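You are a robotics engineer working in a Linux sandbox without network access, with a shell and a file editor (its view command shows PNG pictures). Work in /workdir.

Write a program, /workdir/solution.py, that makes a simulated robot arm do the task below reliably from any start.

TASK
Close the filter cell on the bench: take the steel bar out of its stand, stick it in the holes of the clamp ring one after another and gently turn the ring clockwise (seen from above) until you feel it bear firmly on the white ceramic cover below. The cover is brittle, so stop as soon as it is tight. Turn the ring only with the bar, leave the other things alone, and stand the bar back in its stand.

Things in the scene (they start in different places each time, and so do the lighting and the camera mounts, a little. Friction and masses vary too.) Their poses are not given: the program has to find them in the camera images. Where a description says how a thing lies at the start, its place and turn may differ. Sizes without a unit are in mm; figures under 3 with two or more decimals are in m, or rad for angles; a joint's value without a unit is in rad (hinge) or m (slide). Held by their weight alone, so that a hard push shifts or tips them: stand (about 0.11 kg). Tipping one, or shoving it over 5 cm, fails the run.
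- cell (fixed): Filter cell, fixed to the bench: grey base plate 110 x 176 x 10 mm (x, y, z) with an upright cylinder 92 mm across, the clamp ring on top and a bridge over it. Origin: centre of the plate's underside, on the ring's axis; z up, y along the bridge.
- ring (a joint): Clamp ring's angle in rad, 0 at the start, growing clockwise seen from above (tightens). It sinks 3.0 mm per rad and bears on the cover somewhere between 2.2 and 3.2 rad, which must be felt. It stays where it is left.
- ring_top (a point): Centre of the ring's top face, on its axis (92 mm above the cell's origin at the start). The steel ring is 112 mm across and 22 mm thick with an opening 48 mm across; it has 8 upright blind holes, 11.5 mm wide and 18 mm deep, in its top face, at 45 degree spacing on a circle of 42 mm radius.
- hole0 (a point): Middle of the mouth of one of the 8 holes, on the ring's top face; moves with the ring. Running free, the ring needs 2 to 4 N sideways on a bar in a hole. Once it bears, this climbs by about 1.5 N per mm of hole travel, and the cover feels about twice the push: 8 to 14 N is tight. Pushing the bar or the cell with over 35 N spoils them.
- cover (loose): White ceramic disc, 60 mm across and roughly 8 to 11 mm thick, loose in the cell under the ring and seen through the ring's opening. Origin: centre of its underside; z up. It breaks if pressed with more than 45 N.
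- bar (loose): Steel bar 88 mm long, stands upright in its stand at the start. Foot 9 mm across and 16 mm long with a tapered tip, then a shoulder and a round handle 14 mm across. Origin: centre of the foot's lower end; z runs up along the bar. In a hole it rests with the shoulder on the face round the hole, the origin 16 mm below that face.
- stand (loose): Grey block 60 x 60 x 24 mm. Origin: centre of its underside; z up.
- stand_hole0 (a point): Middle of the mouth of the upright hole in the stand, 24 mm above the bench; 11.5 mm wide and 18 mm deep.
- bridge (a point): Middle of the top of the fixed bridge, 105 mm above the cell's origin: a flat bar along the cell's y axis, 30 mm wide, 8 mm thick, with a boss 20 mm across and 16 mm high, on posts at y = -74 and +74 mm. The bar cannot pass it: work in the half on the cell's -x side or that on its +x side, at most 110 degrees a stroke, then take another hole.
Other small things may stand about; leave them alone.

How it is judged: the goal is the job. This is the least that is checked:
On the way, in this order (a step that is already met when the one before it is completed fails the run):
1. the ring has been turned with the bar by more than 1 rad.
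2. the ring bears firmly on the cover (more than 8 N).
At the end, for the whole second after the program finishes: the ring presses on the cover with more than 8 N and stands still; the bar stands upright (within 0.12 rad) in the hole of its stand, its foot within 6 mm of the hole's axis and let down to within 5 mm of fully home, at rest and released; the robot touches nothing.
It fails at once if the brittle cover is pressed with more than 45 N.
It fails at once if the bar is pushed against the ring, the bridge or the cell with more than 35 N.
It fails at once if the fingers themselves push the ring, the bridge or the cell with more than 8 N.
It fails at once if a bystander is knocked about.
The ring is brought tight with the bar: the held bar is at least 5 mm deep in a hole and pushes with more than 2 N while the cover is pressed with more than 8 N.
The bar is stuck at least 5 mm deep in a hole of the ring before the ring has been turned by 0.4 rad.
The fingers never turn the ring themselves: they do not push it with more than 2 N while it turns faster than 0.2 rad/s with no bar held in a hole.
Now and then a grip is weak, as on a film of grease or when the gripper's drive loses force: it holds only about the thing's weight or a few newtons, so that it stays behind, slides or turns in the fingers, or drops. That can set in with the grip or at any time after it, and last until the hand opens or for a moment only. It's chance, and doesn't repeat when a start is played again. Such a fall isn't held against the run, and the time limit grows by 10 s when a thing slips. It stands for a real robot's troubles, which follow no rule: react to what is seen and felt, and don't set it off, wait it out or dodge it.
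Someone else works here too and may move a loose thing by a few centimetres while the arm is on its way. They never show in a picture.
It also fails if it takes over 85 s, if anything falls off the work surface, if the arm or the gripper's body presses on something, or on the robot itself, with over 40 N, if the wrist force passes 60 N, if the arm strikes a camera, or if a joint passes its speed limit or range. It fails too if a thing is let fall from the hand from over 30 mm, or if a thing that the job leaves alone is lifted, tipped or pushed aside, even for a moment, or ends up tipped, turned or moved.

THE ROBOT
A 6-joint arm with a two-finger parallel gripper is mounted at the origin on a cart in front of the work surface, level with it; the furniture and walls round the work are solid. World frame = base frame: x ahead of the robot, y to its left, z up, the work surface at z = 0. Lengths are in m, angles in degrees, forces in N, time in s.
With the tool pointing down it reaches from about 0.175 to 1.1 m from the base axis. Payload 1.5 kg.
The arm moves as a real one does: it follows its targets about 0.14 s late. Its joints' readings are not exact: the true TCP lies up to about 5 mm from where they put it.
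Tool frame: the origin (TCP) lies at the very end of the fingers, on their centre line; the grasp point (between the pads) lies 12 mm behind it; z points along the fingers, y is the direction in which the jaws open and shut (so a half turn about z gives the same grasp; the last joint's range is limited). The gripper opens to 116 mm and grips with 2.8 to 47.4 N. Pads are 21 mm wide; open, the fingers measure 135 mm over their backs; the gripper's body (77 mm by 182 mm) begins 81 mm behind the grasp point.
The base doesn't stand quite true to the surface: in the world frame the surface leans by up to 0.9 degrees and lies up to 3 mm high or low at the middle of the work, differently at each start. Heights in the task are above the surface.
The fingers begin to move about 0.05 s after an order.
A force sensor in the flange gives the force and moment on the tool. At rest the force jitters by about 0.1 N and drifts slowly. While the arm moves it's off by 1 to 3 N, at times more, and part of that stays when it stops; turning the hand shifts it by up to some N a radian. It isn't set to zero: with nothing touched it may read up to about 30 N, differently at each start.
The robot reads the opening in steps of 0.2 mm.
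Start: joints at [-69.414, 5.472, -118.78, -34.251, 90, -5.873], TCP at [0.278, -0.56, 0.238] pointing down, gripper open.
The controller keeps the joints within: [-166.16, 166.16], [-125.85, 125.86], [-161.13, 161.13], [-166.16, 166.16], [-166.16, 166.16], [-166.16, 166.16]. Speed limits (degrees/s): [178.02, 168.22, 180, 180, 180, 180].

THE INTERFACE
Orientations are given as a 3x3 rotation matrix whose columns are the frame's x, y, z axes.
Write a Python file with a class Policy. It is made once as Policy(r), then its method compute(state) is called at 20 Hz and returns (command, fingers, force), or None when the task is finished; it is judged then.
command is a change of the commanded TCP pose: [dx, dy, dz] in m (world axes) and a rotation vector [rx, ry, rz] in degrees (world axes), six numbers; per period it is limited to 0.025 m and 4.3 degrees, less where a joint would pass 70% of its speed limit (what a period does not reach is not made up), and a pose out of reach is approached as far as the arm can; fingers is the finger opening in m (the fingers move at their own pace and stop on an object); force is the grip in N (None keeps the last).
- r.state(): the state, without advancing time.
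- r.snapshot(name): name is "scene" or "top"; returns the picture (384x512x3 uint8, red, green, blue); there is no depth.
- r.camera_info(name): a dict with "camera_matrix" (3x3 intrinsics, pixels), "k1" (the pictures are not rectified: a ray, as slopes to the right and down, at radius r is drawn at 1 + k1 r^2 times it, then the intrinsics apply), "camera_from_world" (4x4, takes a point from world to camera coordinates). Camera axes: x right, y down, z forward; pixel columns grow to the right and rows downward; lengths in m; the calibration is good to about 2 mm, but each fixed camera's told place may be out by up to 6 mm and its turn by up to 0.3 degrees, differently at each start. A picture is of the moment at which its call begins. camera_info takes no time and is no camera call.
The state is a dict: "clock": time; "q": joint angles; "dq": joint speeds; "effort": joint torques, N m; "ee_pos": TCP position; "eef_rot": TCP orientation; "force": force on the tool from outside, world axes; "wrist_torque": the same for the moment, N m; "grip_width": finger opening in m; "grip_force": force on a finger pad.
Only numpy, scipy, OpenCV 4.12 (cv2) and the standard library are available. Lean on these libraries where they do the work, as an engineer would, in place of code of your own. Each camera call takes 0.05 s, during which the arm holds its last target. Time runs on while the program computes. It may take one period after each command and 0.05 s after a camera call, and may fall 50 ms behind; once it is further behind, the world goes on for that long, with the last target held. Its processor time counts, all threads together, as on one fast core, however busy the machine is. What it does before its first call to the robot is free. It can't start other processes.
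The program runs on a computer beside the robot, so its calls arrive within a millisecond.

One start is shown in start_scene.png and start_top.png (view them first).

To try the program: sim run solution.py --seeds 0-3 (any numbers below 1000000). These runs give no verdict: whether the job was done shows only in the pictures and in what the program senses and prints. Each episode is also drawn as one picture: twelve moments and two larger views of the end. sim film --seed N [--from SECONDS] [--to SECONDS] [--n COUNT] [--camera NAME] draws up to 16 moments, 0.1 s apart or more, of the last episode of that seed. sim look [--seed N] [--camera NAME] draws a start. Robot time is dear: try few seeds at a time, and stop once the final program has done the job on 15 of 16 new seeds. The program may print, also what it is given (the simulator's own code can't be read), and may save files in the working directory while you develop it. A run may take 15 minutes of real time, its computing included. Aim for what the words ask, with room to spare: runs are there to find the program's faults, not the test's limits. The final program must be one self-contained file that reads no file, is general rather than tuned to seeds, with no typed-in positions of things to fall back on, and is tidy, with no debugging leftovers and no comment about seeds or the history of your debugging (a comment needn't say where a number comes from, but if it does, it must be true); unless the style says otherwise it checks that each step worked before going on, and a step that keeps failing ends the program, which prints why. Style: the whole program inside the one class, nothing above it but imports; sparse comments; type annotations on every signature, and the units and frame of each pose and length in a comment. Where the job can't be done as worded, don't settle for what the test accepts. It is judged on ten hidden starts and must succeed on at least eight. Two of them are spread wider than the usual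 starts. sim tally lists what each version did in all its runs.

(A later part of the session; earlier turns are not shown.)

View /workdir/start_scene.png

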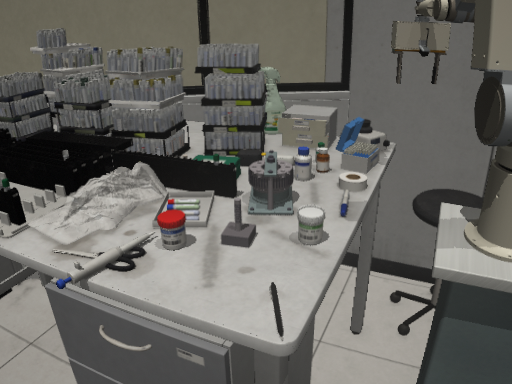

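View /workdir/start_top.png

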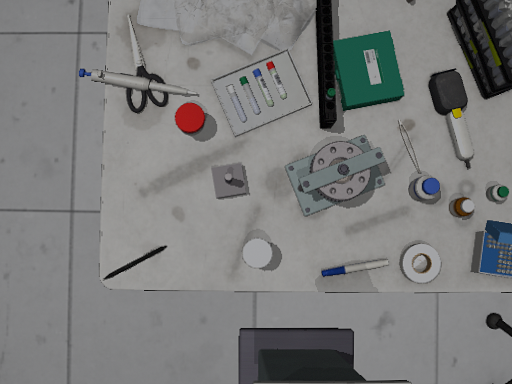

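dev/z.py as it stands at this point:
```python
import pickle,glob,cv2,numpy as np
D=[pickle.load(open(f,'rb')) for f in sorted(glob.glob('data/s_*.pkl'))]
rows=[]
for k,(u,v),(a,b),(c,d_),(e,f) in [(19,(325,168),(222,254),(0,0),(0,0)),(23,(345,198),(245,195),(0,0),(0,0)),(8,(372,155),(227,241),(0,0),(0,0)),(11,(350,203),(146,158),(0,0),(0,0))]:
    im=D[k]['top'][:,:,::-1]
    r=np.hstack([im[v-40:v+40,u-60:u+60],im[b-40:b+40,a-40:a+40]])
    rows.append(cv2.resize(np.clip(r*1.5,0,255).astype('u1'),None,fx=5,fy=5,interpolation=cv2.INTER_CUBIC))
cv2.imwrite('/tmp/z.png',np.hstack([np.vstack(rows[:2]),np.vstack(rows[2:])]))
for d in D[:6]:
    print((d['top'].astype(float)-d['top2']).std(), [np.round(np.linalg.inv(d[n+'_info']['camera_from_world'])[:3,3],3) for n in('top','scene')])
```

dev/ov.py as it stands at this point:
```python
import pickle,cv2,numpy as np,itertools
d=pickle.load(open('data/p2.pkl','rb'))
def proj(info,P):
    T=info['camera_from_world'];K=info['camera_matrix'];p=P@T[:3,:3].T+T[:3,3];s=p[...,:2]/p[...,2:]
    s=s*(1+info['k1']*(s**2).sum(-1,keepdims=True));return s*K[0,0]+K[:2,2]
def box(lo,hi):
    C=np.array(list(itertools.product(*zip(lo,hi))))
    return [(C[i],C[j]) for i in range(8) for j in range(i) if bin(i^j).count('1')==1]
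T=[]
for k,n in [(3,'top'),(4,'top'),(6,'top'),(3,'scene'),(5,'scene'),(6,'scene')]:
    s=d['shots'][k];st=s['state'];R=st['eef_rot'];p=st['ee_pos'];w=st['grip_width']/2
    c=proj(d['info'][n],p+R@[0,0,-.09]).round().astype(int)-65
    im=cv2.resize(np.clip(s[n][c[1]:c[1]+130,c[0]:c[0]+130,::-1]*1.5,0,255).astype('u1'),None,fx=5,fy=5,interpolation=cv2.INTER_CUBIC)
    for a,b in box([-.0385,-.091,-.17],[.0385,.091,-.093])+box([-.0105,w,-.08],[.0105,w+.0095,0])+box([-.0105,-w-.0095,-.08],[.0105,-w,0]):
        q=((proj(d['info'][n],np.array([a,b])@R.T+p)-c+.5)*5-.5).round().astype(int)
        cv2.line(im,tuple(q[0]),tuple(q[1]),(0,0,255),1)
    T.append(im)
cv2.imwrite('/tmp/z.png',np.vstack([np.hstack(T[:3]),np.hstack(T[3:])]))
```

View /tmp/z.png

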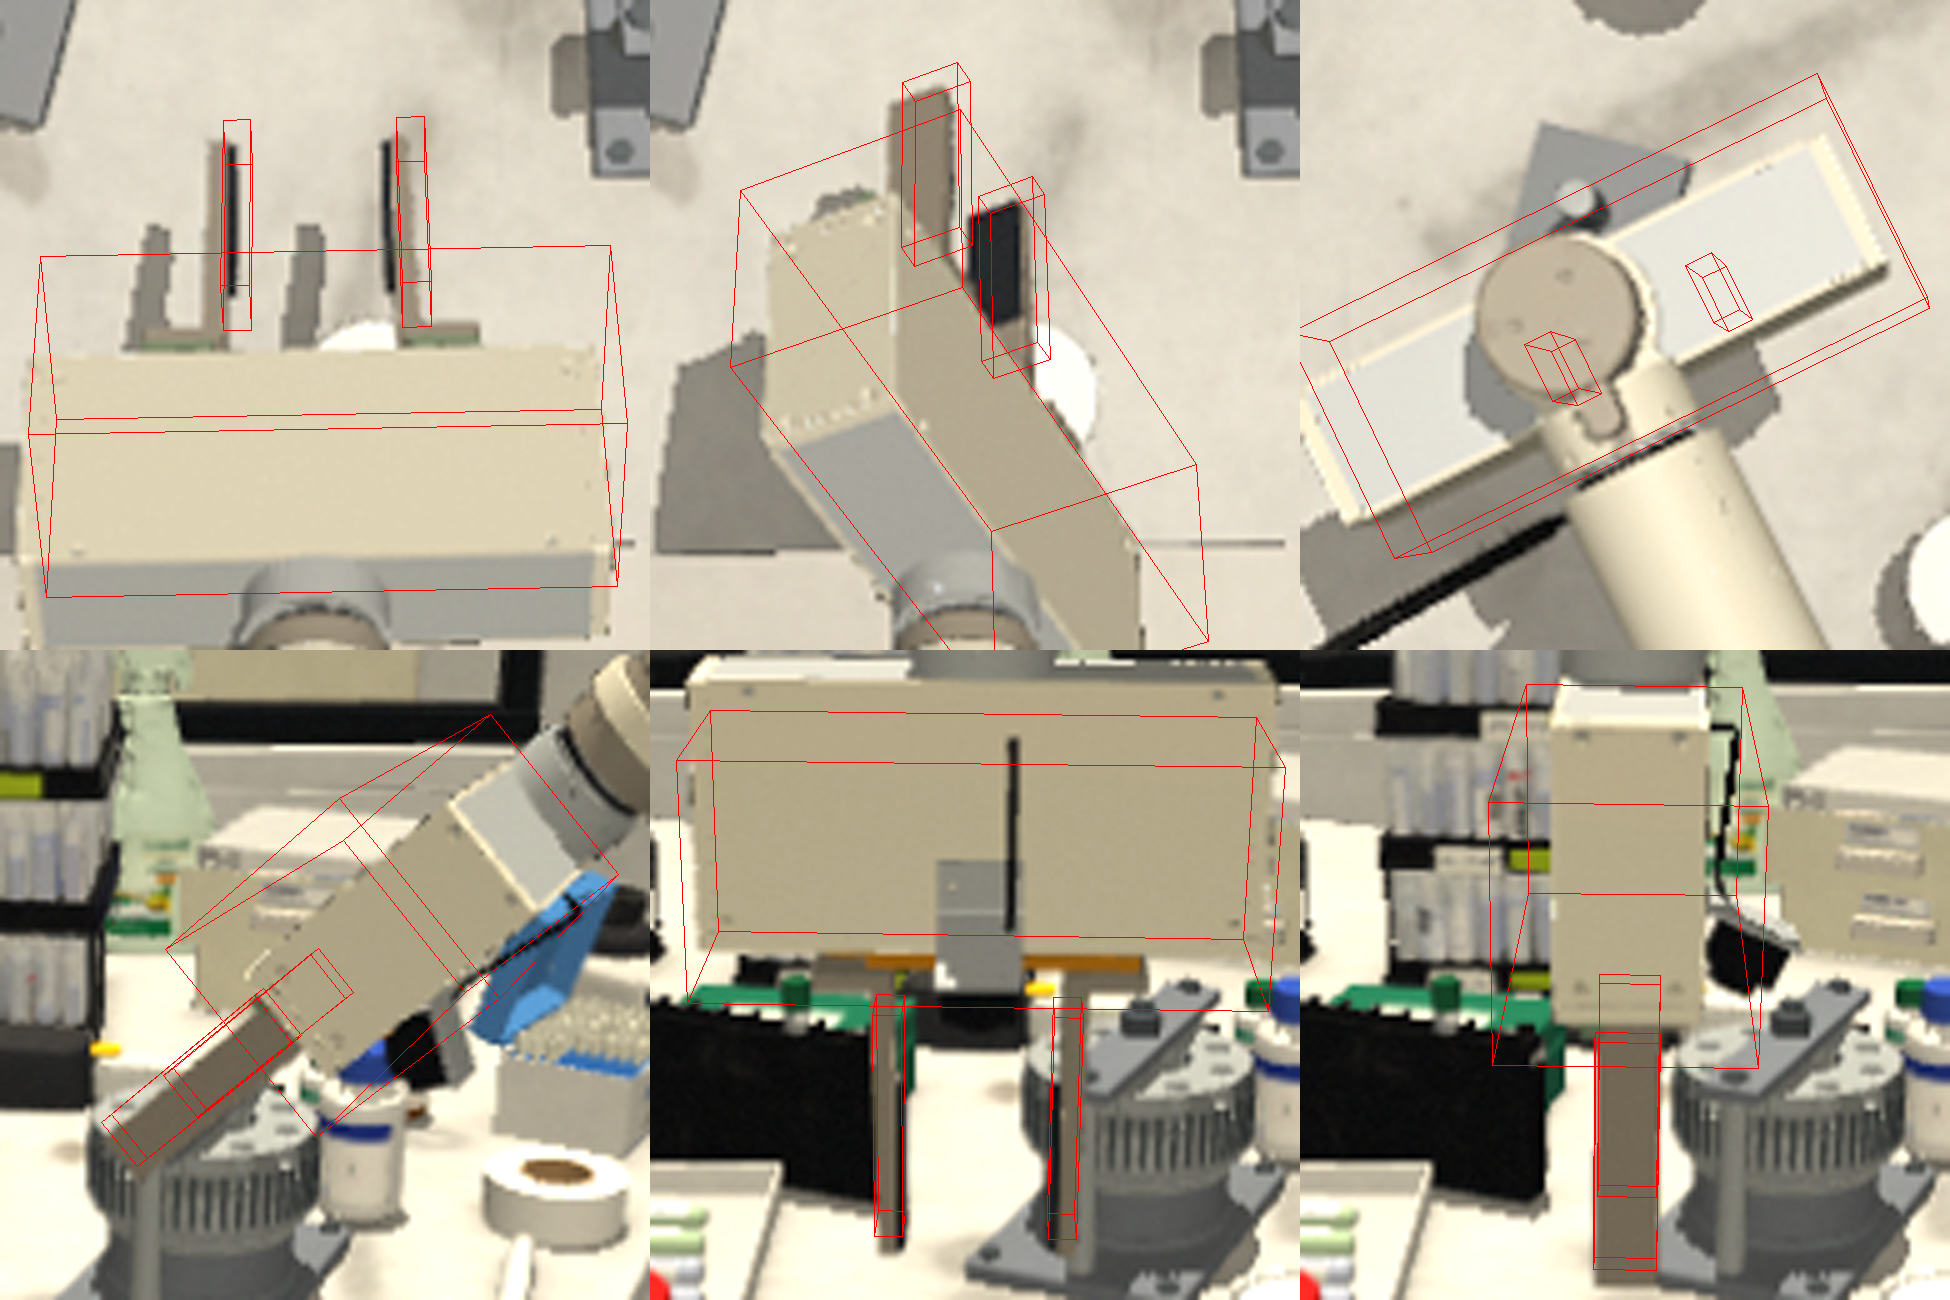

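```bash
cd /workdir; cat > dev/vis.py <<'E'
import cv2
import numpy as np
from scipy.optimize import least_squares
from scipy.spatial.transform import Rotation


class Policy:
    CAMERAS = ("top", "scene")
    # Solids are (shape, centre, half sizes) in mm in the thing's own frame; a "rim" is a bare circle.
    CELL = [("box", (0, 0, 5), (55, 88, 5)), ("round", (0, 0, 40), (46, 46, 30)),
            ("round", (0, 0, 81), (56, 56, 11)), ("box", (0, 0, 101), (15, 83, 4)),
            ("round", (0, 0, 113), (10, 10, 8)), ("round", (0, 74, 53.5), (7, 7, 43.5)),
            ("round", (0, -74, 53.5), (7, 7, 43.5)), ("rim", (0, 0, 92), (24, 24, 0))]
    BLOCK = [("box", (0, 0, 12), (30, 30, 12))]
    HANDLE = [("round", (0, 0, 60), (7, 7, 36))]

    def __init__(self, r):
        self.r = r
        self.info = {name: r.camera_info(name) for name in self.CAMERAS}
        self.view = {name: np.array(self.info[name]["camera_from_world"]) for name in self.CAMERAS}

    @staticmethod
    def _frame(origin, rotvec):
        frame = np.eye(4)
        frame[:3, :3] = cv2.Rodrigues(np.array(rotvec, float))[0]
        frame[:3, 3] = origin
        return frame

    @staticmethod
    def _apply(frame, points):
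        return points @ frame[:3, :3].T + frame[:3, 3]

    def _project(self, camera, points, view=None):
        seen = self._apply(self.view[camera] if view is None else view, points)
        slope = seen[..., :2] / seen[..., 2:]
        slope = slope * (1 + self.info[camera]["k1"] * (slope ** 2).sum(-1, keepdims=True))
        matrix = self.info[camera]["camera_matrix"]
        return slope * np.diag(matrix)[:2] + matrix[:2, 2]

    def _outline(self, camera, solids, pose):
        eye = 1e3 * np.linalg.inv(self.view[camera] @ pose)[:3, 3]
        points, tangents = [], []
        def line(a, b):
            length = np.linalg.norm(b - a)
            count = max(1, int(length / 4))
            points.append(a + np.outer((np.arange(count) + 1) / (count + 1), b - a))
            tangents.append(np.tile((b - a) / length, (count, 1)))
        for shape, centre, half in solids:
            centre, half = np.array(centre, float), np.array(half, float)
            if shape == "box":
                for axis in range(3):
                    for signs in ((1, 1), (1, -1), (-1, 1), (-1, -1)):
                        line(centre + half * np.insert(signs, axis, -1), centre + half * np.insert(signs, axis, 1))
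                continue
            angle = np.linspace(0, 2 * np.pi, max(12, int(1.6 * half[0])), endpoint=False)
            for end in {-half[2], half[2]}:
                points.append(centre + np.c_[half[0] * np.cos(angle), half[0] * np.sin(angle), end + 0 * angle])
                tangents.append(np.c_[-np.sin(angle), np.cos(angle), 0 * angle])
            if shape == "round":
                side = np.cross(eye - centre, (0, 0, 1))
                side *= half[0] / np.linalg.norm(side)
                for edge in (centre + side, centre - side):
                    line(edge - (0, 0, half[2]), edge + (0, 0, half[2]))
        points, tangents = np.vstack(points), np.vstack(tangents)
        ray = eye - points + 1e-9
        visible = np.ones(len(points), bool)
        for shape, centre, half in solids:
            if shape == "rim":
                continue
            start, half = points - centre, np.array(half) - 0.15
            near, far = np.sort([(-half - start) / ray, (half - start) / ray], axis=0)
            if shape == "round":
                a, b = (ray[:, :2] ** 2).sum(1), (ray * start)[:, :2].sum(1)
                root = np.sqrt(np.maximum(b * b - a * ((start[:, :2] ** 2).sum(1) - half[0] ** 2), 0))
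                near[:, 0], far[:, 0] = (-b - root) / a, (-b + root) / a
            visible &= np.maximum(near.max(1), 0) >= far.min(1)
        points, tangents = points[visible] / 1e3, tangents[visible] / 1e3
        pixels = self._project(camera, self._apply(pose, points))
        along = self._project(camera, self._apply(pose, points + tangents)) - pixels
        normals = along[:, ::-1] * (1, -1) / np.linalg.norm(along, axis=1, keepdims=True)
        return points, pixels, normals

    @staticmethod
    def _gradients(picture):
        picture = picture.astype(np.float32)
        level = cv2.blur(picture.mean(2), (15, 15))[..., None] + 25
        return [cv2.Scharr(picture, -1, *order, scale=1 / 32) / level for order in ((1, 0), (0, 1))]

    @staticmethod
    def _contrast(gradients, pixels, normals):
        """pixels (n, m, 2), normals (n, 2)"""
        gx, gy = (cv2.remap(g, pixels.astype(np.float32), None, cv2.INTER_CUBIC) for g in gradients)
        nx, ny = normals.T[:, :, None, None]
        across = np.linalg.norm(gx * nx + gy * ny, axis=2)
        return np.maximum(across - 0.7 * np.linalg.norm(gx * ny - gy * nx, axis=2), 0)

    def _score(self, camera, gradients, solids, pose, shifts=np.zeros((1, 3))):
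        points, _, normals = self._outline(camera, solids, pose)
        pixels = self._project(camera, self._apply(pose, points)[:, None] + shifts)
        contrast = self._contrast(gradients, pixels, normals)
        return (contrast / (contrast + 0.03)).mean(0)

    def _match(self, camera, gradients, solids, pose, reach):
        points, pixels, normals = self._outline(camera, solids, pose)
        steps = np.linspace(-reach, reach, 25)
        contrast = self._contrast(gradients, pixels[:, None] + steps[:, None] * normals[:, None], normals)
        peak = np.zeros_like(contrast)
        peak[:, 1:-1] = contrast[:, 1:-1] * (contrast[:, 1:-1] >= np.maximum(contrast[:, :-2], contrast[:, 2:]))
        weight = peak / (peak + 0.04)
        best = (weight * np.exp(-(steps / reach) ** 2)).argmax(1)
        return points, pixels + steps[best, None] * normals, normals * weight[np.arange(len(best)), best, None]

    def _candidates(self, gradients, solids, height, yaws, count):
        """Places (x, y, yaw) where the top picture resembles the solids"""
        gx, gy = gradients
        size = np.sqrt((gx * gx + gy * gy).sum(2)) + 1e-6
        gain = 1 / (size * (size + 0.03))
        field = np.dstack([(gx * gx - gy * gy).sum(2) * gain, (2 * gx * gy).sum(2) * gain])
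        # the top view is nearly parallel, so one template serves the whole picture
        eye = np.linalg.inv(self.view["top"])[:3, 3]
        grid = np.stack(np.meshgrid(np.arange(*self.AREA[0], 0.002), np.arange(*self.AREA[1], 0.002), [height], indexing="ij"), -1)[:, :, 0]
        pixels = self._project("top", grid).astype(np.float32)
        field = cv2.remap(field, pixels, None, cv2.INTER_LINEAR)
        scores = []
        for yaw in yaws:
            pose = self._frame((eye[0], eye[1], 0), (0, 0, yaw))
            points, _, normals = self._outline("top", solids, pose)
            cells = np.round(points @ pose[:3, :3].T / 0.002).astype(int)[:, :2]
            half = np.abs(cells).max()
            kernel = np.zeros((2, 2 * half + 1, 2 * half + 1), np.float32)
            kernel[:, cells[:, 0] + half, cells[:, 1] + half] = normals[:, 0] ** 2 - normals[:, 1] ** 2, 2 * normals.prod(1)
            scores.append(sum(cv2.filter2D(field[..., k], -1, kernel[k], borderType=cv2.BORDER_CONSTANT) for k in (0, 1)) / len(cells))
        best, turn = np.max(scores, 0), np.argmax(scores, 0)
        peaks = np.argwhere(best == cv2.dilate(best, np.ones((9, 9))))
        peaks = peaks[np.argsort(-best[tuple(peaks.T)])[:count]]
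        return [(np.array([*grid[i, j, :2], yaws[turn[i, j]]]), best[i, j]) for i, j in peaks]
    AREA = ((0.25, 0.85), (-0.25, 0.55))
E
cat > dev/t1.py <<'E'
import sys,pickle,glob,time; sys.path.insert(0,'dev')
from vis import *
cv2.setNumThreads(1)
np.set_printoptions(precision=3,suppress=True,linewidth=200)
class R:
    def __init__(s,d): s.d=d
    def camera_info(s,n): return s.d[n+'_info']
for k,f in enumerate(sorted(glob.glob('data/s_*.pkl'))):
    d=pickle.load(open(f,'rb')); P=Policy(R(d)); t=time.time()
    g=P._gradients(d['top'])
    c=P._candidates(g,[("rim",(0,0,92),(56,56,0)),("rim",(0,0,92),(24,24,0)),("rim",(0,0,92),(47.7,47.7,0))][:2],.092,[0],3)
    s=P._candidates(g,[("box",(0,0,23),(30,30,1))],.024,np.radians(np.arange(0,90,7.5)),4)
    print(k,c[0][0],np.array([x[1] for x in c]),s[0][0],np.array([x[1] for x in s]),round(time.time()-t,2))
E
python3 dev/t1.py
```

```text
0 [0.564 0.012 0.   ] [0.506 0.302 0.256] [0.57  0.39  0.654] [0.363 0.259 0.259 0.257] 0.2
1 [0.53  0.008 0.   ] [0.429 0.297 0.283] [0.53  0.328 1.309] [0.328 0.246 0.237 0.234] 0.18
2 [ 0.552 -0.11   0.   ] [0.448 0.321 0.309] [0.548 0.304 1.44 ] [0.316 0.256 0.233 0.23 ] 0.18
3 [ 0.536 -0.06   0.   ] [0.463 0.279 0.269] [0.538 0.366 0.393] [0.312 0.229 0.221 0.217] 0.24
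4 [0.474 0.134 0.   ] [0.456 0.304 0.301] [0.576 0.244 0.524] [0.3   0.279 0.253 0.246] 0.19
5 [0.55  0.008 0.   ] [0.462 0.298 0.278] [0.458 0.204 0.654] [0.328 0.26  0.228 0.226] 0.23
6 [0.544 0.072 0.   ] [0.47  0.274 0.272] [0.526 0.292 0.393] [0.276 0.231 0.228 0.211] 0.23
7 [0.52  0.148 0.   ] [0.504 0.314 0.307] [0.404 0.216 0.   ] [0.337 0.279 0.272 0.264] 0.19
8 [ 0.584 -0.022  0.   ] [0.482 0.293 0.282] [0.426 0.254 0.654] [0.304 0.236 0.226 0.21 ] 0.25
9 [0.534 0.044 0.   ] [0.457 0.299 0.297] [0.802 0.49  0.   ] [0.315 0.287 0.282 0.267] 0.19
10 [0.518 0.018 0.   ] [0.446 0.29  0.28 ] [0.424 0.202 0.393] [0.257 0.255 0.241 0.235] 0.18
11 [0.504 0.01  0.   ] [0.457 0.278 0.274] [0.59  0.396 1.047] [0.371 0.237 0.235 0.219] 0.19
12 [0.524 0.112 0.   ] [0.442 0.292 0.287] [0.518 0.334 1.44 ] [0.335 0.234 0.233 0.225] 0.19
13 [0.536 0.04  0.   ] [0.497 0.284 0.268] [0.618 0.318 0.393] [0.358 0.222 0.216 0.207] 0.18
14 [0.462 0.074 0.   ] [0.483 0.295 0.287] [0.52  0.338 1.44 ] [0.331 0.239 0.235 0.227] 0.18
15 [ 0.556 -0.02   0.   ] [0.416 0.308 0.283] [0.484 0.326 0.916] [0.321 0.225 0.212 0.209] 0.22
16 [0.496 0.058 0.   ] [0.477 0.291 0.281] [0.564 0.252 0.654] [0.308 0.235 0.226 0.215] 0.24
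17 [0.508 0.056 0.   ] [0.452 0.281 0.275] [0.544 0.27  0.524] [0.278 0.249 0.235 0.221] 0.19
18 [0.54  0.046 0.   ] [0.423 0.295 0.267] [0.622 0.3   0.654] [0.319 0.239 0.236 0.21 ] 0.22
19 [0.55 0.02 0.  ] [0.443 0.299 0.274] [0.386 0.218 0.916] [0.292 0.279 0.277 0.246] 0.18
20 [0.508 0.17  0.   ] [0.441 0.277 0.273] [0.584 0.35  0.262] [0.349 0.239 0.235 0.224] 0.18
21 [0.544 0.086 0.   ] [0.456 0.294 0.268] [0.51  0.262 0.524] [0.333 0.233 0.232 0.22 ] 0.18
22 [0.49  0.054 0.   ] [0.456 0.3   0.273] [0.516 0.288 1.178] [0.284 0.234 0.231 0.23 ] 0.18
23 [ 0.496 -0.006  0.   ] [0.47  0.329 0.282] [0.504 0.188 1.309] [0.298 0.24  0.237 0.237] 0.2
```

```bash
cd /workdir; cat > dev/vis.py <<'E'
import cv2
import numpy as np
from scipy.optimize import least_squares
from scipy.spatial.transform import Rotation


class Policy:
    CAMERAS = ("top", "scene")
    AREA = ((0.25, 0.85), (-0.25, 0.55))  # m, x and y range searched in the top picture
    # Solids are (shape, centre, half sizes) in mm in the thing's own frame; a "rim" is a bare circle.
    RING = [("round", (0, 0, 81), (56, 56, 11)), ("rim", (0, 0, 92), (24, 24, 0))]
    BRIDGE = [("box", (0, 0, 101), (15, 83, 4))]
    CELL = RING + BRIDGE + [("box", (0, 0, 5), (55, 88, 5)), ("round", (0, 0, 40), (46, 46, 30)),
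                            ("round", (0, 0, 113), (10, 10, 8)), ("round", (0, 74, 53.5), (7, 7, 43.5)),
                            ("round", (0, -74, 53.5), (7, 7, 43.5))]
    BLOCK = [("box", (0, 0, 12), (30, 30, 12))]
    STANDING_BAR = [("round", (0, 0, 60), (7, 7, 36))]
    # Prior spread of the unknowns, in m and rad.
    SPREAD = {"top": [0.005] * 3 + [0.003] * 3, "scene": [0.005] * 3 + [0.003] * 3, "bench": [0.003, 0.008, 0.008],
              "hand": [0.002] * 2, "cell": [1.0] * 3, "holes": [1.0], "stand": [1.0] * 3}
    HAND = [24, 91, 104, 194, 10.5, 9.5, 0]

    def __init__(self, r):
        self.r = r
        self.info = {name: r.camera_info(name) for name in self.CAMERAS}
        self.world = {name: np.zeros(len(spread)) for name, spread in self.SPREAD.items()}

    @staticmethod
    def _frame(origin, rotvec):
        frame = np.eye(4)
        frame[:3, :3] = cv2.Rodrigues(np.array(rotvec, float))[0]
        frame[:3, 3] = origin
        return frame

    @staticmethod
    def _apply(frame, points):
        return points @ frame[:3, :3].T + frame[:3, 3]

    def _view(self, camera):
        error = self.world[camera]
        return self._frame(error[:3], error[3:]) @ self.info[camera]["camera_from_world"]

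    def _on_bench(self, place):
        height, lean_x, lean_y = self.world["bench"]
        middle = np.append(np.mean(self.AREA, 1), 0)
        return self._frame(middle + (0, 0, height), (lean_x, lean_y, 0)) @ self._frame((*place[:2], 0) - middle, (0, 0, place[2]))

    def _pose(self, thing):
        if isinstance(thing, np.ndarray):
            return thing @ self._frame((0, 0, 0), (*self.world["hand"], 0))
        if thing == "holes":
            return self._on_bench(self.world["cell"] + (0, 0, self.world["holes"][0]))
        return self._on_bench(self.world[thing])

    def _project(self, camera, points):
        seen = self._apply(self._view(camera), points)
        slope = seen[..., :2] / seen[..., 2:]
        slope = slope * (1 + self.info[camera]["k1"] * (slope ** 2).sum(-1, keepdims=True))
        matrix = self.info[camera]["camera_matrix"]
        return slope * np.diag(matrix)[:2] + matrix[:2, 2]

    def _outline(self, camera, solids, pose):
        eye = 1e3 * np.linalg.inv(self._view(camera) @ pose)[:3, 3]
        points, tangents, lines = [], [], []
        for shape, centre, half in solids:
            centre, half = np.array(centre, float), np.array(half, float)
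            if shape == "box":
                corners = centre + half * (2 * np.array(list(np.ndindex(2, 2, 2))) - 1)
                lines += [(corners[i], corners[i + bit]) for i in range(8) for bit in (1, 2, 4) if not i & bit]
            elif shape != "screen":
                angle = np.linspace(0, 2 * np.pi, max(12, int(1.6 * half[0])), endpoint=False)
                for end in {-half[2], half[2]}:
                    points.append(centre + np.c_[half[0] * np.cos(angle), half[0] * np.sin(angle), end + 0 * angle])
                    tangents.append(np.c_[-np.sin(angle), np.cos(angle), 0 * angle])
            if shape == "round":
                side = np.cross(eye - centre, (0, 0, 1))
                side *= half[0] / np.linalg.norm(side)
                lines += [(edge - (0, 0, half[2]), edge + (0, 0, half[2])) for edge in (centre + side, centre - side)]
        for a, b in lines:
            length = np.linalg.norm(b - a)
            count = max(1, int(length / 4))
            points.append(a + np.outer((np.arange(count) + 1) / (count + 1), b - a))
            tangents.append(np.tile((b - a) / length, (count, 1)))
        points, tangents = np.vstack(points), np.vstack(tangents)
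        ray = eye - points + 1e-9
        visible = np.ones(len(points), bool)
        for shape, centre, half in solids:
            if shape == "rim":
                continue
            start, half = points - centre, np.array(half) - 0.15
            near, far = np.sort([(-half - start) / ray, (half - start) / ray], axis=0)
            if shape != "box":
                a, b = (ray[:, :2] ** 2).sum(1), (ray * start)[:, :2].sum(1)
                root = np.sqrt(np.maximum(b * b - a * ((start[:, :2] ** 2).sum(1) - half[0] ** 2), 0))
                near[:, :2], far[:, :2] = ((-b - root) / a)[:, None], ((-b + root) / a)[:, None]
            visible &= np.maximum(near.max(1), 0) >= far.min(1)
        points, tangents = points[visible] / 1e3, tangents[visible] / 1e3
        pixels = self._project(camera, self._apply(pose, points))
        along = self._project(camera, self._apply(pose, points + tangents)) - pixels
        length = np.linalg.norm(along, axis=1)
        keep = length > 0.4 * length.max()
        return points[keep], pixels[keep], along[keep, ::-1] * (1, -1) / length[keep, None]

    def _look(self, camera):
        picture = self.r.snapshot(camera).astype(np.float32)
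        level = cv2.blur(picture.mean(2), (15, 15))[..., None] + 25
        return np.dstack([cv2.Scharr(picture, -1, *order, scale=1 / 32) / level for order in ((1, 0), (0, 1))])

    @staticmethod
    def _contrast(gradients, pixels, normals):
        sampled = cv2.remap(gradients, pixels.astype(np.float32), None, cv2.INTER_LINEAR)
        gx, gy = sampled[..., :3], sampled[..., 3:]
        nx, ny = normals.astype(np.float32).T[:, :, None, None]
        across, along = (np.sqrt(np.einsum("ijk,ijk->ij", g, g)) for g in (gx * nx + gy * ny, gx * ny - gy * nx))
        return np.maximum(across - 0.7 * along, 0)

    def _lock(self, camera, gradients, solids, pose, reach):
        _, pixels, normals = self._outline(camera, solids, pose)
        skip = 1 + len(pixels) // 250
        shifts = np.mgrid[-reach:reach + 1, -reach:reach + 1].reshape(2, -1).T
        contrast = self._contrast(gradients, pixels[::skip, None] + shifts, normals[::skip])
        scores = (contrast / (contrast + 0.04)).mean(0)
        return shifts[scores.argmax()], scores.max()

    def _match(self, camera, gradients, solids, pose, reach):
        shift = self._lock(camera, gradients, solids, pose, reach)[0] if reach else 0
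        points, pixels, normals = self._outline(camera, solids, pose)
        pixels = pixels + shift
        steps = np.arange(-2.5, 2.6, 0.25)
        contrast = self._contrast(gradients, pixels[:, None] + steps[:, None] * normals[:, None], normals)
        contrast = cv2.GaussianBlur(contrast, (5, 1), 1.5)
        left, middle, right = contrast[:, :-2], contrast[:, 1:-1], contrast[:, 2:]
        weight = middle / (middle + 0.04) * (middle >= np.maximum(left, right))
        best = np.arange(len(points)), (weight * np.exp(-(steps[1:-1] / 1.5) ** 2)).argmax(1)
        offset = steps[1:-1][best[1]] + (0.125 * (right - left) / np.maximum(2 * middle - left - right, 1e-6))[best].clip(-0.125, 0.125)
        return points, pixels + offset[:, None] * normals, normals * weight[best][:, None]

    def _fit(self, sightings, unknowns, reaches):
        spread = np.concatenate([self.SPREAD[name] for name in unknowns])
        cuts = np.cumsum([len(self.SPREAD[name]) for name in unknowns])[:-1]

        def errors(values, matches, robust):
            self.world.update(zip(unknowns, np.split(values.copy(), cuts)))
            misses = np.concatenate([((self._project(camera, self._apply(self._pose(thing), points)) - targets) * normals).sum(1)
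                                     for (camera, _, _, thing), (points, targets, normals) in zip(sightings, matches)])
            return np.append(misses * robust, values / spread)

        for reach in reaches:
            matches = [self._match(camera, gradients, solids, self._pose(thing), reach) for camera, gradients, solids, thing in sightings]
            values = np.concatenate([self.world[name] for name in unknowns])
            robust = 1.0 if reach else 1 / np.hypot(1, errors(values, matches, 1.0)[:-len(values)] / 0.4)
            fit = least_squares(errors, values, args=(matches, robust), x_scale=0.003, max_nfev=2, tr_solver="exact") if 0 else least_squares(errors, values, args=(matches, robust), method="lm", ftol=0.05)
            errors(fit.x, matches, robust)

    def _candidates(self, gradients, solids, height, yaws, count):
        gx, gy = gradients[..., :3], gradients[..., 3:]
        size = np.sqrt((gx * gx + gy * gy).sum(2)) + 1e-6
        gain = 1 / (size * (size + 0.03))
        field = np.dstack([(gx * gx - gy * gy).sum(2) * gain, (2 * gx * gy).sum(2) * gain])
        eye = np.linalg.inv(self._view("top"))[:3, 3]
        grid = np.stack(np.meshgrid(*(np.arange(*span, 0.002) for span in self.AREA), [height], indexing="ij"), -1)[:, :, 0]
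        field = cv2.remap(field, self._project("top", grid).astype(np.float32), None, cv2.INTER_LINEAR)
        scores = []
        for yaw in yaws:
            pose = self._frame((eye[0], eye[1], 0), (0, 0, yaw))
            points, _, normals = self._outline("top", solids, pose)
            cells = np.round(points @ pose[:3, :3].T / 0.002).astype(int)[:, :2]
            half = np.abs(cells).max()
            kernel = np.zeros((2, 2 * half + 1, 2 * half + 1), np.float32)
            kernel[:, cells[:, 0] + half, cells[:, 1] + half] = normals[:, 0] ** 2 - normals[:, 1] ** 2, 2 * normals.prod(1)
            scores.append(sum(cv2.filter2D(field[..., k], -1, kernel[k], borderType=cv2.BORDER_CONSTANT) for k in (0, 1)) / len(cells))
        best, turn = np.max(scores, 0), np.argmax(scores, 0)
        peaks = np.argwhere(best == cv2.dilate(best, np.ones((9, 9))))
        peaks = peaks[np.argsort(-best[tuple(peaks.T)])[:count]]
        return [np.array([*grid[i, j, :2], yaws[turn[i, j]]]) for i, j in peaks]

    def _holes(self):
        angles = np.arange(8) * np.pi / 4
        clear = np.abs(np.cos(angles + self.world["holes"][0])) > 0.55
        return [("rim", (42 * np.cos(a), 42 * np.sin(a), 92), (5.75, 5.75, 0)) for a in angles[clear]]

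    def _hand(self, state):
        pose = np.eye(4)
        pose[:3, :3], pose[:3, 3] = state["eef_rot"], state["ee_pos"]
        bx, by, z0, z1, fx, ft, fz = self.HAND
        finger = 500 * state["grip_width"] + ft / 2
        return [("box", (0, 0, -(z0 + z1) / 2), (bx, by, (z1 - z0) / 2)), ("screen", (0, 0, -z1 - 50), (32, 32, 50)),
                ("box", (0, finger, -40 + fz), (fx, ft / 2, 40)), ("box", (0, -finger, -40 + fz), (fx, ft / 2, 40))], pose

    def _find_cell(self, top):
        centre = self._candidates(top, self.RING, 0.092, [0.0], 1)[0]
        places = [centre + (0, 0, yaw) for yaw in np.radians(np.arange(-90, 90, 3))]
        self.world["cell"] = max(places, key=lambda place: self._lock("top", top, self.BRIDGE, self._on_bench(place), 1)[1])
        self._fit([("top", top, self.CELL, "cell")], ["cell"], (1, 0))
        phases = {}
        for phase in np.radians(np.arange(-22.5, 22.5, 2.5)):
            self.world["holes"] = np.array([phase])
            phases[phase] = self._lock("top", top, self._holes(), self._pose("holes"), 0)[1]
        self.world["holes"] = np.array([max(phases, key=phases.get)])
        self._fit([("top", top, self.CELL, "cell"), ("top", top, self._holes(), "holes")], ["cell", "holes"], (0, 0))
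        return self._lock("top", top, self.CELL, self._pose("cell"), 0)[1], max(phases.values())

    def _find_stand(self, top, scene, solids, reach):
        places = self._candidates(top, self.BLOCK, 0.024, np.radians(np.arange(0, 90, 7.5)), 12)
        def sc(place):
            pose = self._on_bench(place)
            return [self._lock("top", top, solids, pose, 1)[1], self._lock("scene", scene, solids, pose, reach)[1],self._lock("top", top, solids[-1:], pose, 1)[1]]
        scores = np.array([sc(place) for place in places])
        self.dbg = scores[np.argsort(-scores.sum(1))[:2]]
        self.world["stand"] = places[scores.sum(1).argmax()]
        self._fit([("top", top, solids, "stand")], ["stand"], (1, 0, 0))
E
cat > dev/t1.py <<'E'
import sys,pickle,glob,time; sys.path.insert(0,'dev')
from vis import *
cv2.setNumThreads(1)
np.set_printoptions(precision=3,suppress=True,linewidth=220)
class R:
    def __init__(s,d): s.d=d
    def camera_info(s,n): return s.d[n+'_info']
    def snapshot(s,n): return s.d[n]
def tile(P,cam,img,items,h=50,z=4):
    px=np.vstack([P._outline(cam,so,P._pose(th))[1] for so,th in items])
    c=((px.min(0)+px.max(0))/2).round().astype(int)-h
    im=cv2.warpAffine(img[:,:,::-1].copy(),np.array([[z,0,-c[0]*z],[0,z,-c[1]*z]],float),(2*h*z,2*h*z),flags=cv2.INTER_CUBIC)
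    im=np.clip(im*1.4,0,255).astype('u1')
    for q in ((px-c)*z).round().astype(int): cv2.circle(im,tuple(q),1,(0,0,255),-1)
    return im
if __name__=='__main__':
  T=[]
  for k,f in enumerate(sorted(glob.glob('data/s_*.pkl'))):
    d=pickle.load(open(f,'rb')); P=Policy(R(d)); t=time.time()
    top,scene=P._look('top'),P._look('scene')
    c=P._find_cell(top); t1=time.time()
    so=P.BLOCK+P.STANDING_BAR
    P._find_stand(top,scene,so,7); t2=time.time()
    S=[("top",top,P.CELL,"cell"),("top",top,P._holes(),"holes"),("scene",scene,P.CELL,"cell"),("top",top,so,"stand"),("scene",scene,so,"stand")]
    P._fit(S,["top","scene","bench","cell","holes","stand"],(8,0,0))
    print(k,np.array(c),P.world['cell'],np.degrees(P.world['holes']),P.world['stand'],P.dbg.ravel(),np.diff([t,t1,t2,time.time()]))
    if k in (0,9,10,19,23,4): T.append(np.vstack([tile(P,'top',d['top'],[(P.CELL,'cell'),(P._holes(),'holes')],54,3),tile(P,'scene',d['scene'],[(P.CELL,'cell')],40,4)[:324,:324].repeat(1,0)[:, :320].copy() if 0 else cv2.resize(tile(P,'scene',d['scene'],[(P.CELL,'cell')],40,4),(324,324)),tile(P,'top',d['top'],[(so,'stand')],27,6),tile(P,'scene',d['scene'],[(so,'stand')],27,6)]))
  cv2.imwrite('/tmp/z.png',np.hstack(T))
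E
OMP_NUM_THREADS=1 python3 dev/t1.py
```

View /tmp/z.png

```text
0 [0.702 0.575] [ 0.559  0.011 -0.061] [-0.929] [0.567 0.385 0.672] [0.758 0.731 0.764 0.471 0.433 0.486] [0.204 0.291 0.183]
1 [0.672 0.652] [0.531 0.006 0.048] [-0.761] [0.534 0.327 1.293] [0.737 0.813 0.799 0.518 0.406 0.564] [0.184 0.277 0.181]
2 [0.694 0.858] [ 0.549 -0.109 -0.855] [0.131] [0.544 0.304 1.462] [0.736 0.8   0.84  0.581 0.797 0.346] [0.184 0.271 0.184]
3 [0.719 0.61 ] [ 0.539 -0.057 -0.307] [-0.255] [0.543 0.369 0.334] [0.687 0.831 0.709 0.492 0.504 0.472] [0.18  0.279 0.185]
4 [0.693 0.578] [0.481 0.135 0.304] [-2.818] [0.579 0.244 0.533] [0.715 0.86  0.87  0.549 0.497 0.492] [0.181 0.274 0.197]
5 [0.686 0.663] [ 0.552  0.006 -0.007] [-0.326] [0.459 0.201 0.684] [0.7   0.837 0.855 0.553 0.453 0.439] [0.182 0.277 0.18 ]
6 [0.665 0.552] [ 0.544  0.074 -0.158] [1.378] [0.529 0.293 0.462] [0.656 0.736 0.816 0.478 0.429 0.43 ] [0.148 0.207 0.142]
7 [0.692 0.632] [0.523 0.147 0.044] [0.135] [0.402 0.215 0.002] [0.737 0.842 0.826 0.439 0.37  0.393] [0.138 0.215 0.147]
8 [0.723 0.719] [ 0.577 -0.02   0.477] [-0.36] [0.42  0.254 0.674] [0.665 0.829 0.7   0.54  0.475 0.477] [0.151 0.227 0.135]
9 [0.753 0.584] [0.533 0.048 0.319] [2.089] [0.523 0.329 0.428] [0.673 0.792 0.807 0.545 0.435 0.504] [0.17  0.21  0.131]
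10 [0.696 0.534] [ 0.515  0.018 -0.517] [-0.982] [0.424 0.201 0.445] [0.58  0.73  0.746 0.437 0.327 0.401] [0.133 0.209 0.133]
11 [0.686 0.852] [ 0.505  0.01  -0.1  ] [0.242] [0.594 0.399 1.065] [0.825 0.719 0.844 0.504 0.475 0.224] [0.173 0.211 0.134]
12 [0.692 0.583] [ 0.524  0.106 -0.167] [0.129] [0.519 0.33  1.448] [0.804 0.828 0.893 0.531 0.504 0.45 ] [0.133 0.217 0.136]
13 [0.706 0.615] [ 0.531  0.039 -0.543] [-0.015] [0.613 0.318 0.438] [0.806 0.8   0.842 0.474 0.466 0.548] [0.135 0.21  0.137]
14 [0.737 0.665] [0.465 0.072 0.676] [0.046] [0.522 0.336 1.439] [0.802 0.788 0.868 0.534 0.459 0.511] [0.133 0.212 0.147]
15 [0.664 0.623] [ 0.553 -0.018 -0.28 ] [-0.121] [0.481 0.322 0.895] [0.725 0.838 0.836 0.519 0.463 0.438] [0.136 0.229 0.15 ]
16 [0.671 0.596] [ 0.497  0.061 -0.089] [0.872] [0.566 0.256 0.641] [0.754 0.834 0.864 0.536 0.492 0.518] [0.196 0.286 0.202]
17 [0.674 0.6  ] [ 0.515  0.058 -0.073] [-0.373] [0.552 0.269 0.467] [0.661 0.792 0.836 0.463 0.431 0.509] [0.194 0.289 0.225]
18 [0.696 0.615] [ 0.539  0.043 -0.449] [-0.937] [0.622 0.296 0.619] [0.782 0.785 0.836 0.508 0.467 0.586] [0.194 0.278 0.133]
19 [0.658 0.873] [0.549 0.021 0.047] [-0.12] [0.385 0.218 0.947] [0.742 0.714 0.895 0.521 0.515 0.332] [0.13  0.212 0.135]
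20 [0.724 0.603] [ 0.506  0.164 -0.291] [-3.08] [0.583 0.348 0.304] [0.789 0.808 0.838 0.523 0.436 0.422] [0.133 0.212 0.134]
21 [0.668 0.627] [ 0.541  0.081 -0.156] [-1.068] [0.508 0.257 0.489] [0.759 0.826 0.827 0.509 0.465 0.541] [0.133 0.21  0.133]
22 [0.666 0.63 ] [0.485 0.06  0.322] [-0.007] [0.513 0.29  1.169] [0.716 0.795 0.867 0.515 0.456 0.395] [0.131 0.21  0.149]
23 [0.671 0.851] [ 0.494 -0.005 -0.002] [-0.251] [0.504 0.189 1.287] [0.752 0.706 0.797 0.53  0.538 0.279] [0.134 0.214 0.135]
```

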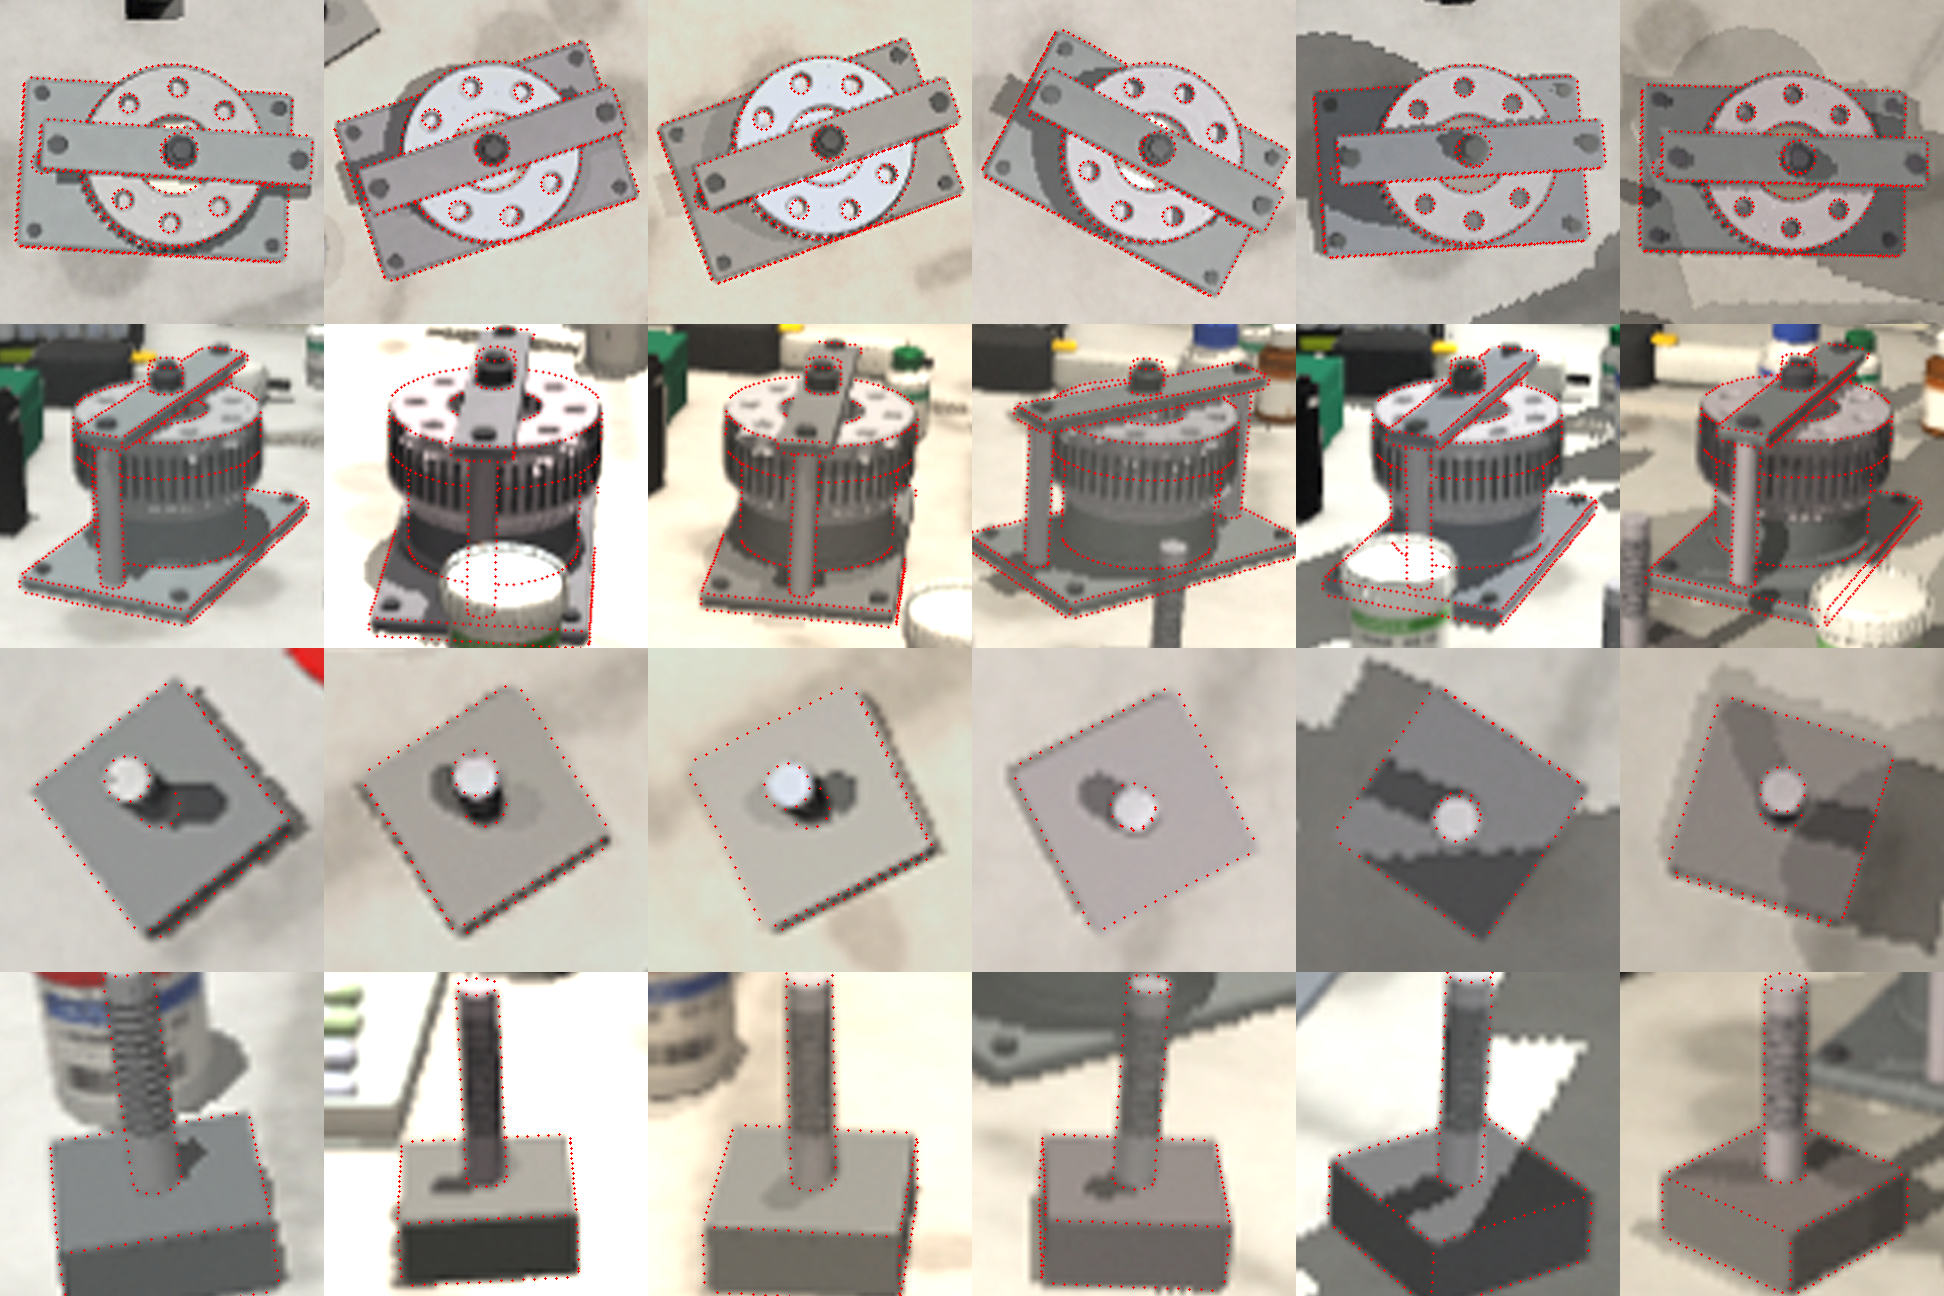

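```bash
cd /workdir; cat > dev/t2.py <<'E'
from t1 import *
d=pickle.load(open('data/p2.pkl','rb'))
class R2:
    k=0
    def camera_info(s,n): return d['info'][n]
    def snapshot(s,n): return d['shots'][s.k][n]
r=R2(); P=Policy(r)
top,scene=P._look('top'),P._look('scene')
P._find_cell(top); so=P.BLOCK+P.STANDING_BAR; P._find_stand(top,scene,so,7)
S0=[("top",top,P.CELL,"cell"),("scene",scene,P.CELL,"cell"),("top",top,so,"stand"),("scene",scene,so,"stand")]
G={}
for k in range(1,7):
    r.k=k
    for c in P.CAMERAS: G[k,c]=P._look(c)
def sight(): return [(c,G[k,c],*P._hand(d['shots'][k]['state'])) for k,c in G]
U=["top","scene","bench","cell","stand","hand"]
P._fit(S0+sight(),U,(9,2,0))
def total(): return np.mean([P._lock(c,g,so,P._pose(th),0)[1] for c,g,so,th in sight()])
P.HAND=list(P.HAND)
for it in range(4):
    for i in range(7):
        v0=P.HAND[i]; sc=[]
        ds=np.arange(-4,4.1,.5)
        for dv in ds: P.HAND[i]=v0+dv; sc.append(total())
        P.HAND[i]=v0+ds[np.argmax(sc)]
    P._fit(S0+sight(),U,(2,0,0)); print(P.HAND,total())
print({k:v*1e3 for k,v in P.world.items()})
T=[tile(P,c,d['shots'][k][c],[P._hand(d['shots'][k]['state'])],65,5) for k,c in [(3,'top'),(5,'top'),(6,'top'),(3,'scene'),(5,'scene'),(6,'scene')]]
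cv2.imwrite('/tmp/z.png',np.vstack([np.hstack(T[:3]),np.hstack(T[3:])]))
E
sed -i 's/("round", (0, 0, 81), (56, 56, 11))/("round", (0, 0, 71), (56, 56, 21))/' dev/vis.py
PYTHONPATH=dev OMP_NUM_THREADS=1 python3 dev/t2.py
```

View /tmp/z.png

```text
Traceback (most recent call last):
  File "/workdir/dev/t2.py", line 1, in <module>
    from t1 import *
  File "/workdir/dev/t1.py", line 2, in <module>
    from vis import *
  File "/workdir/dev/vis.py", line 1, in <module>
    import cv2
ModuleNotFoundError: No module named 'cv2'
```

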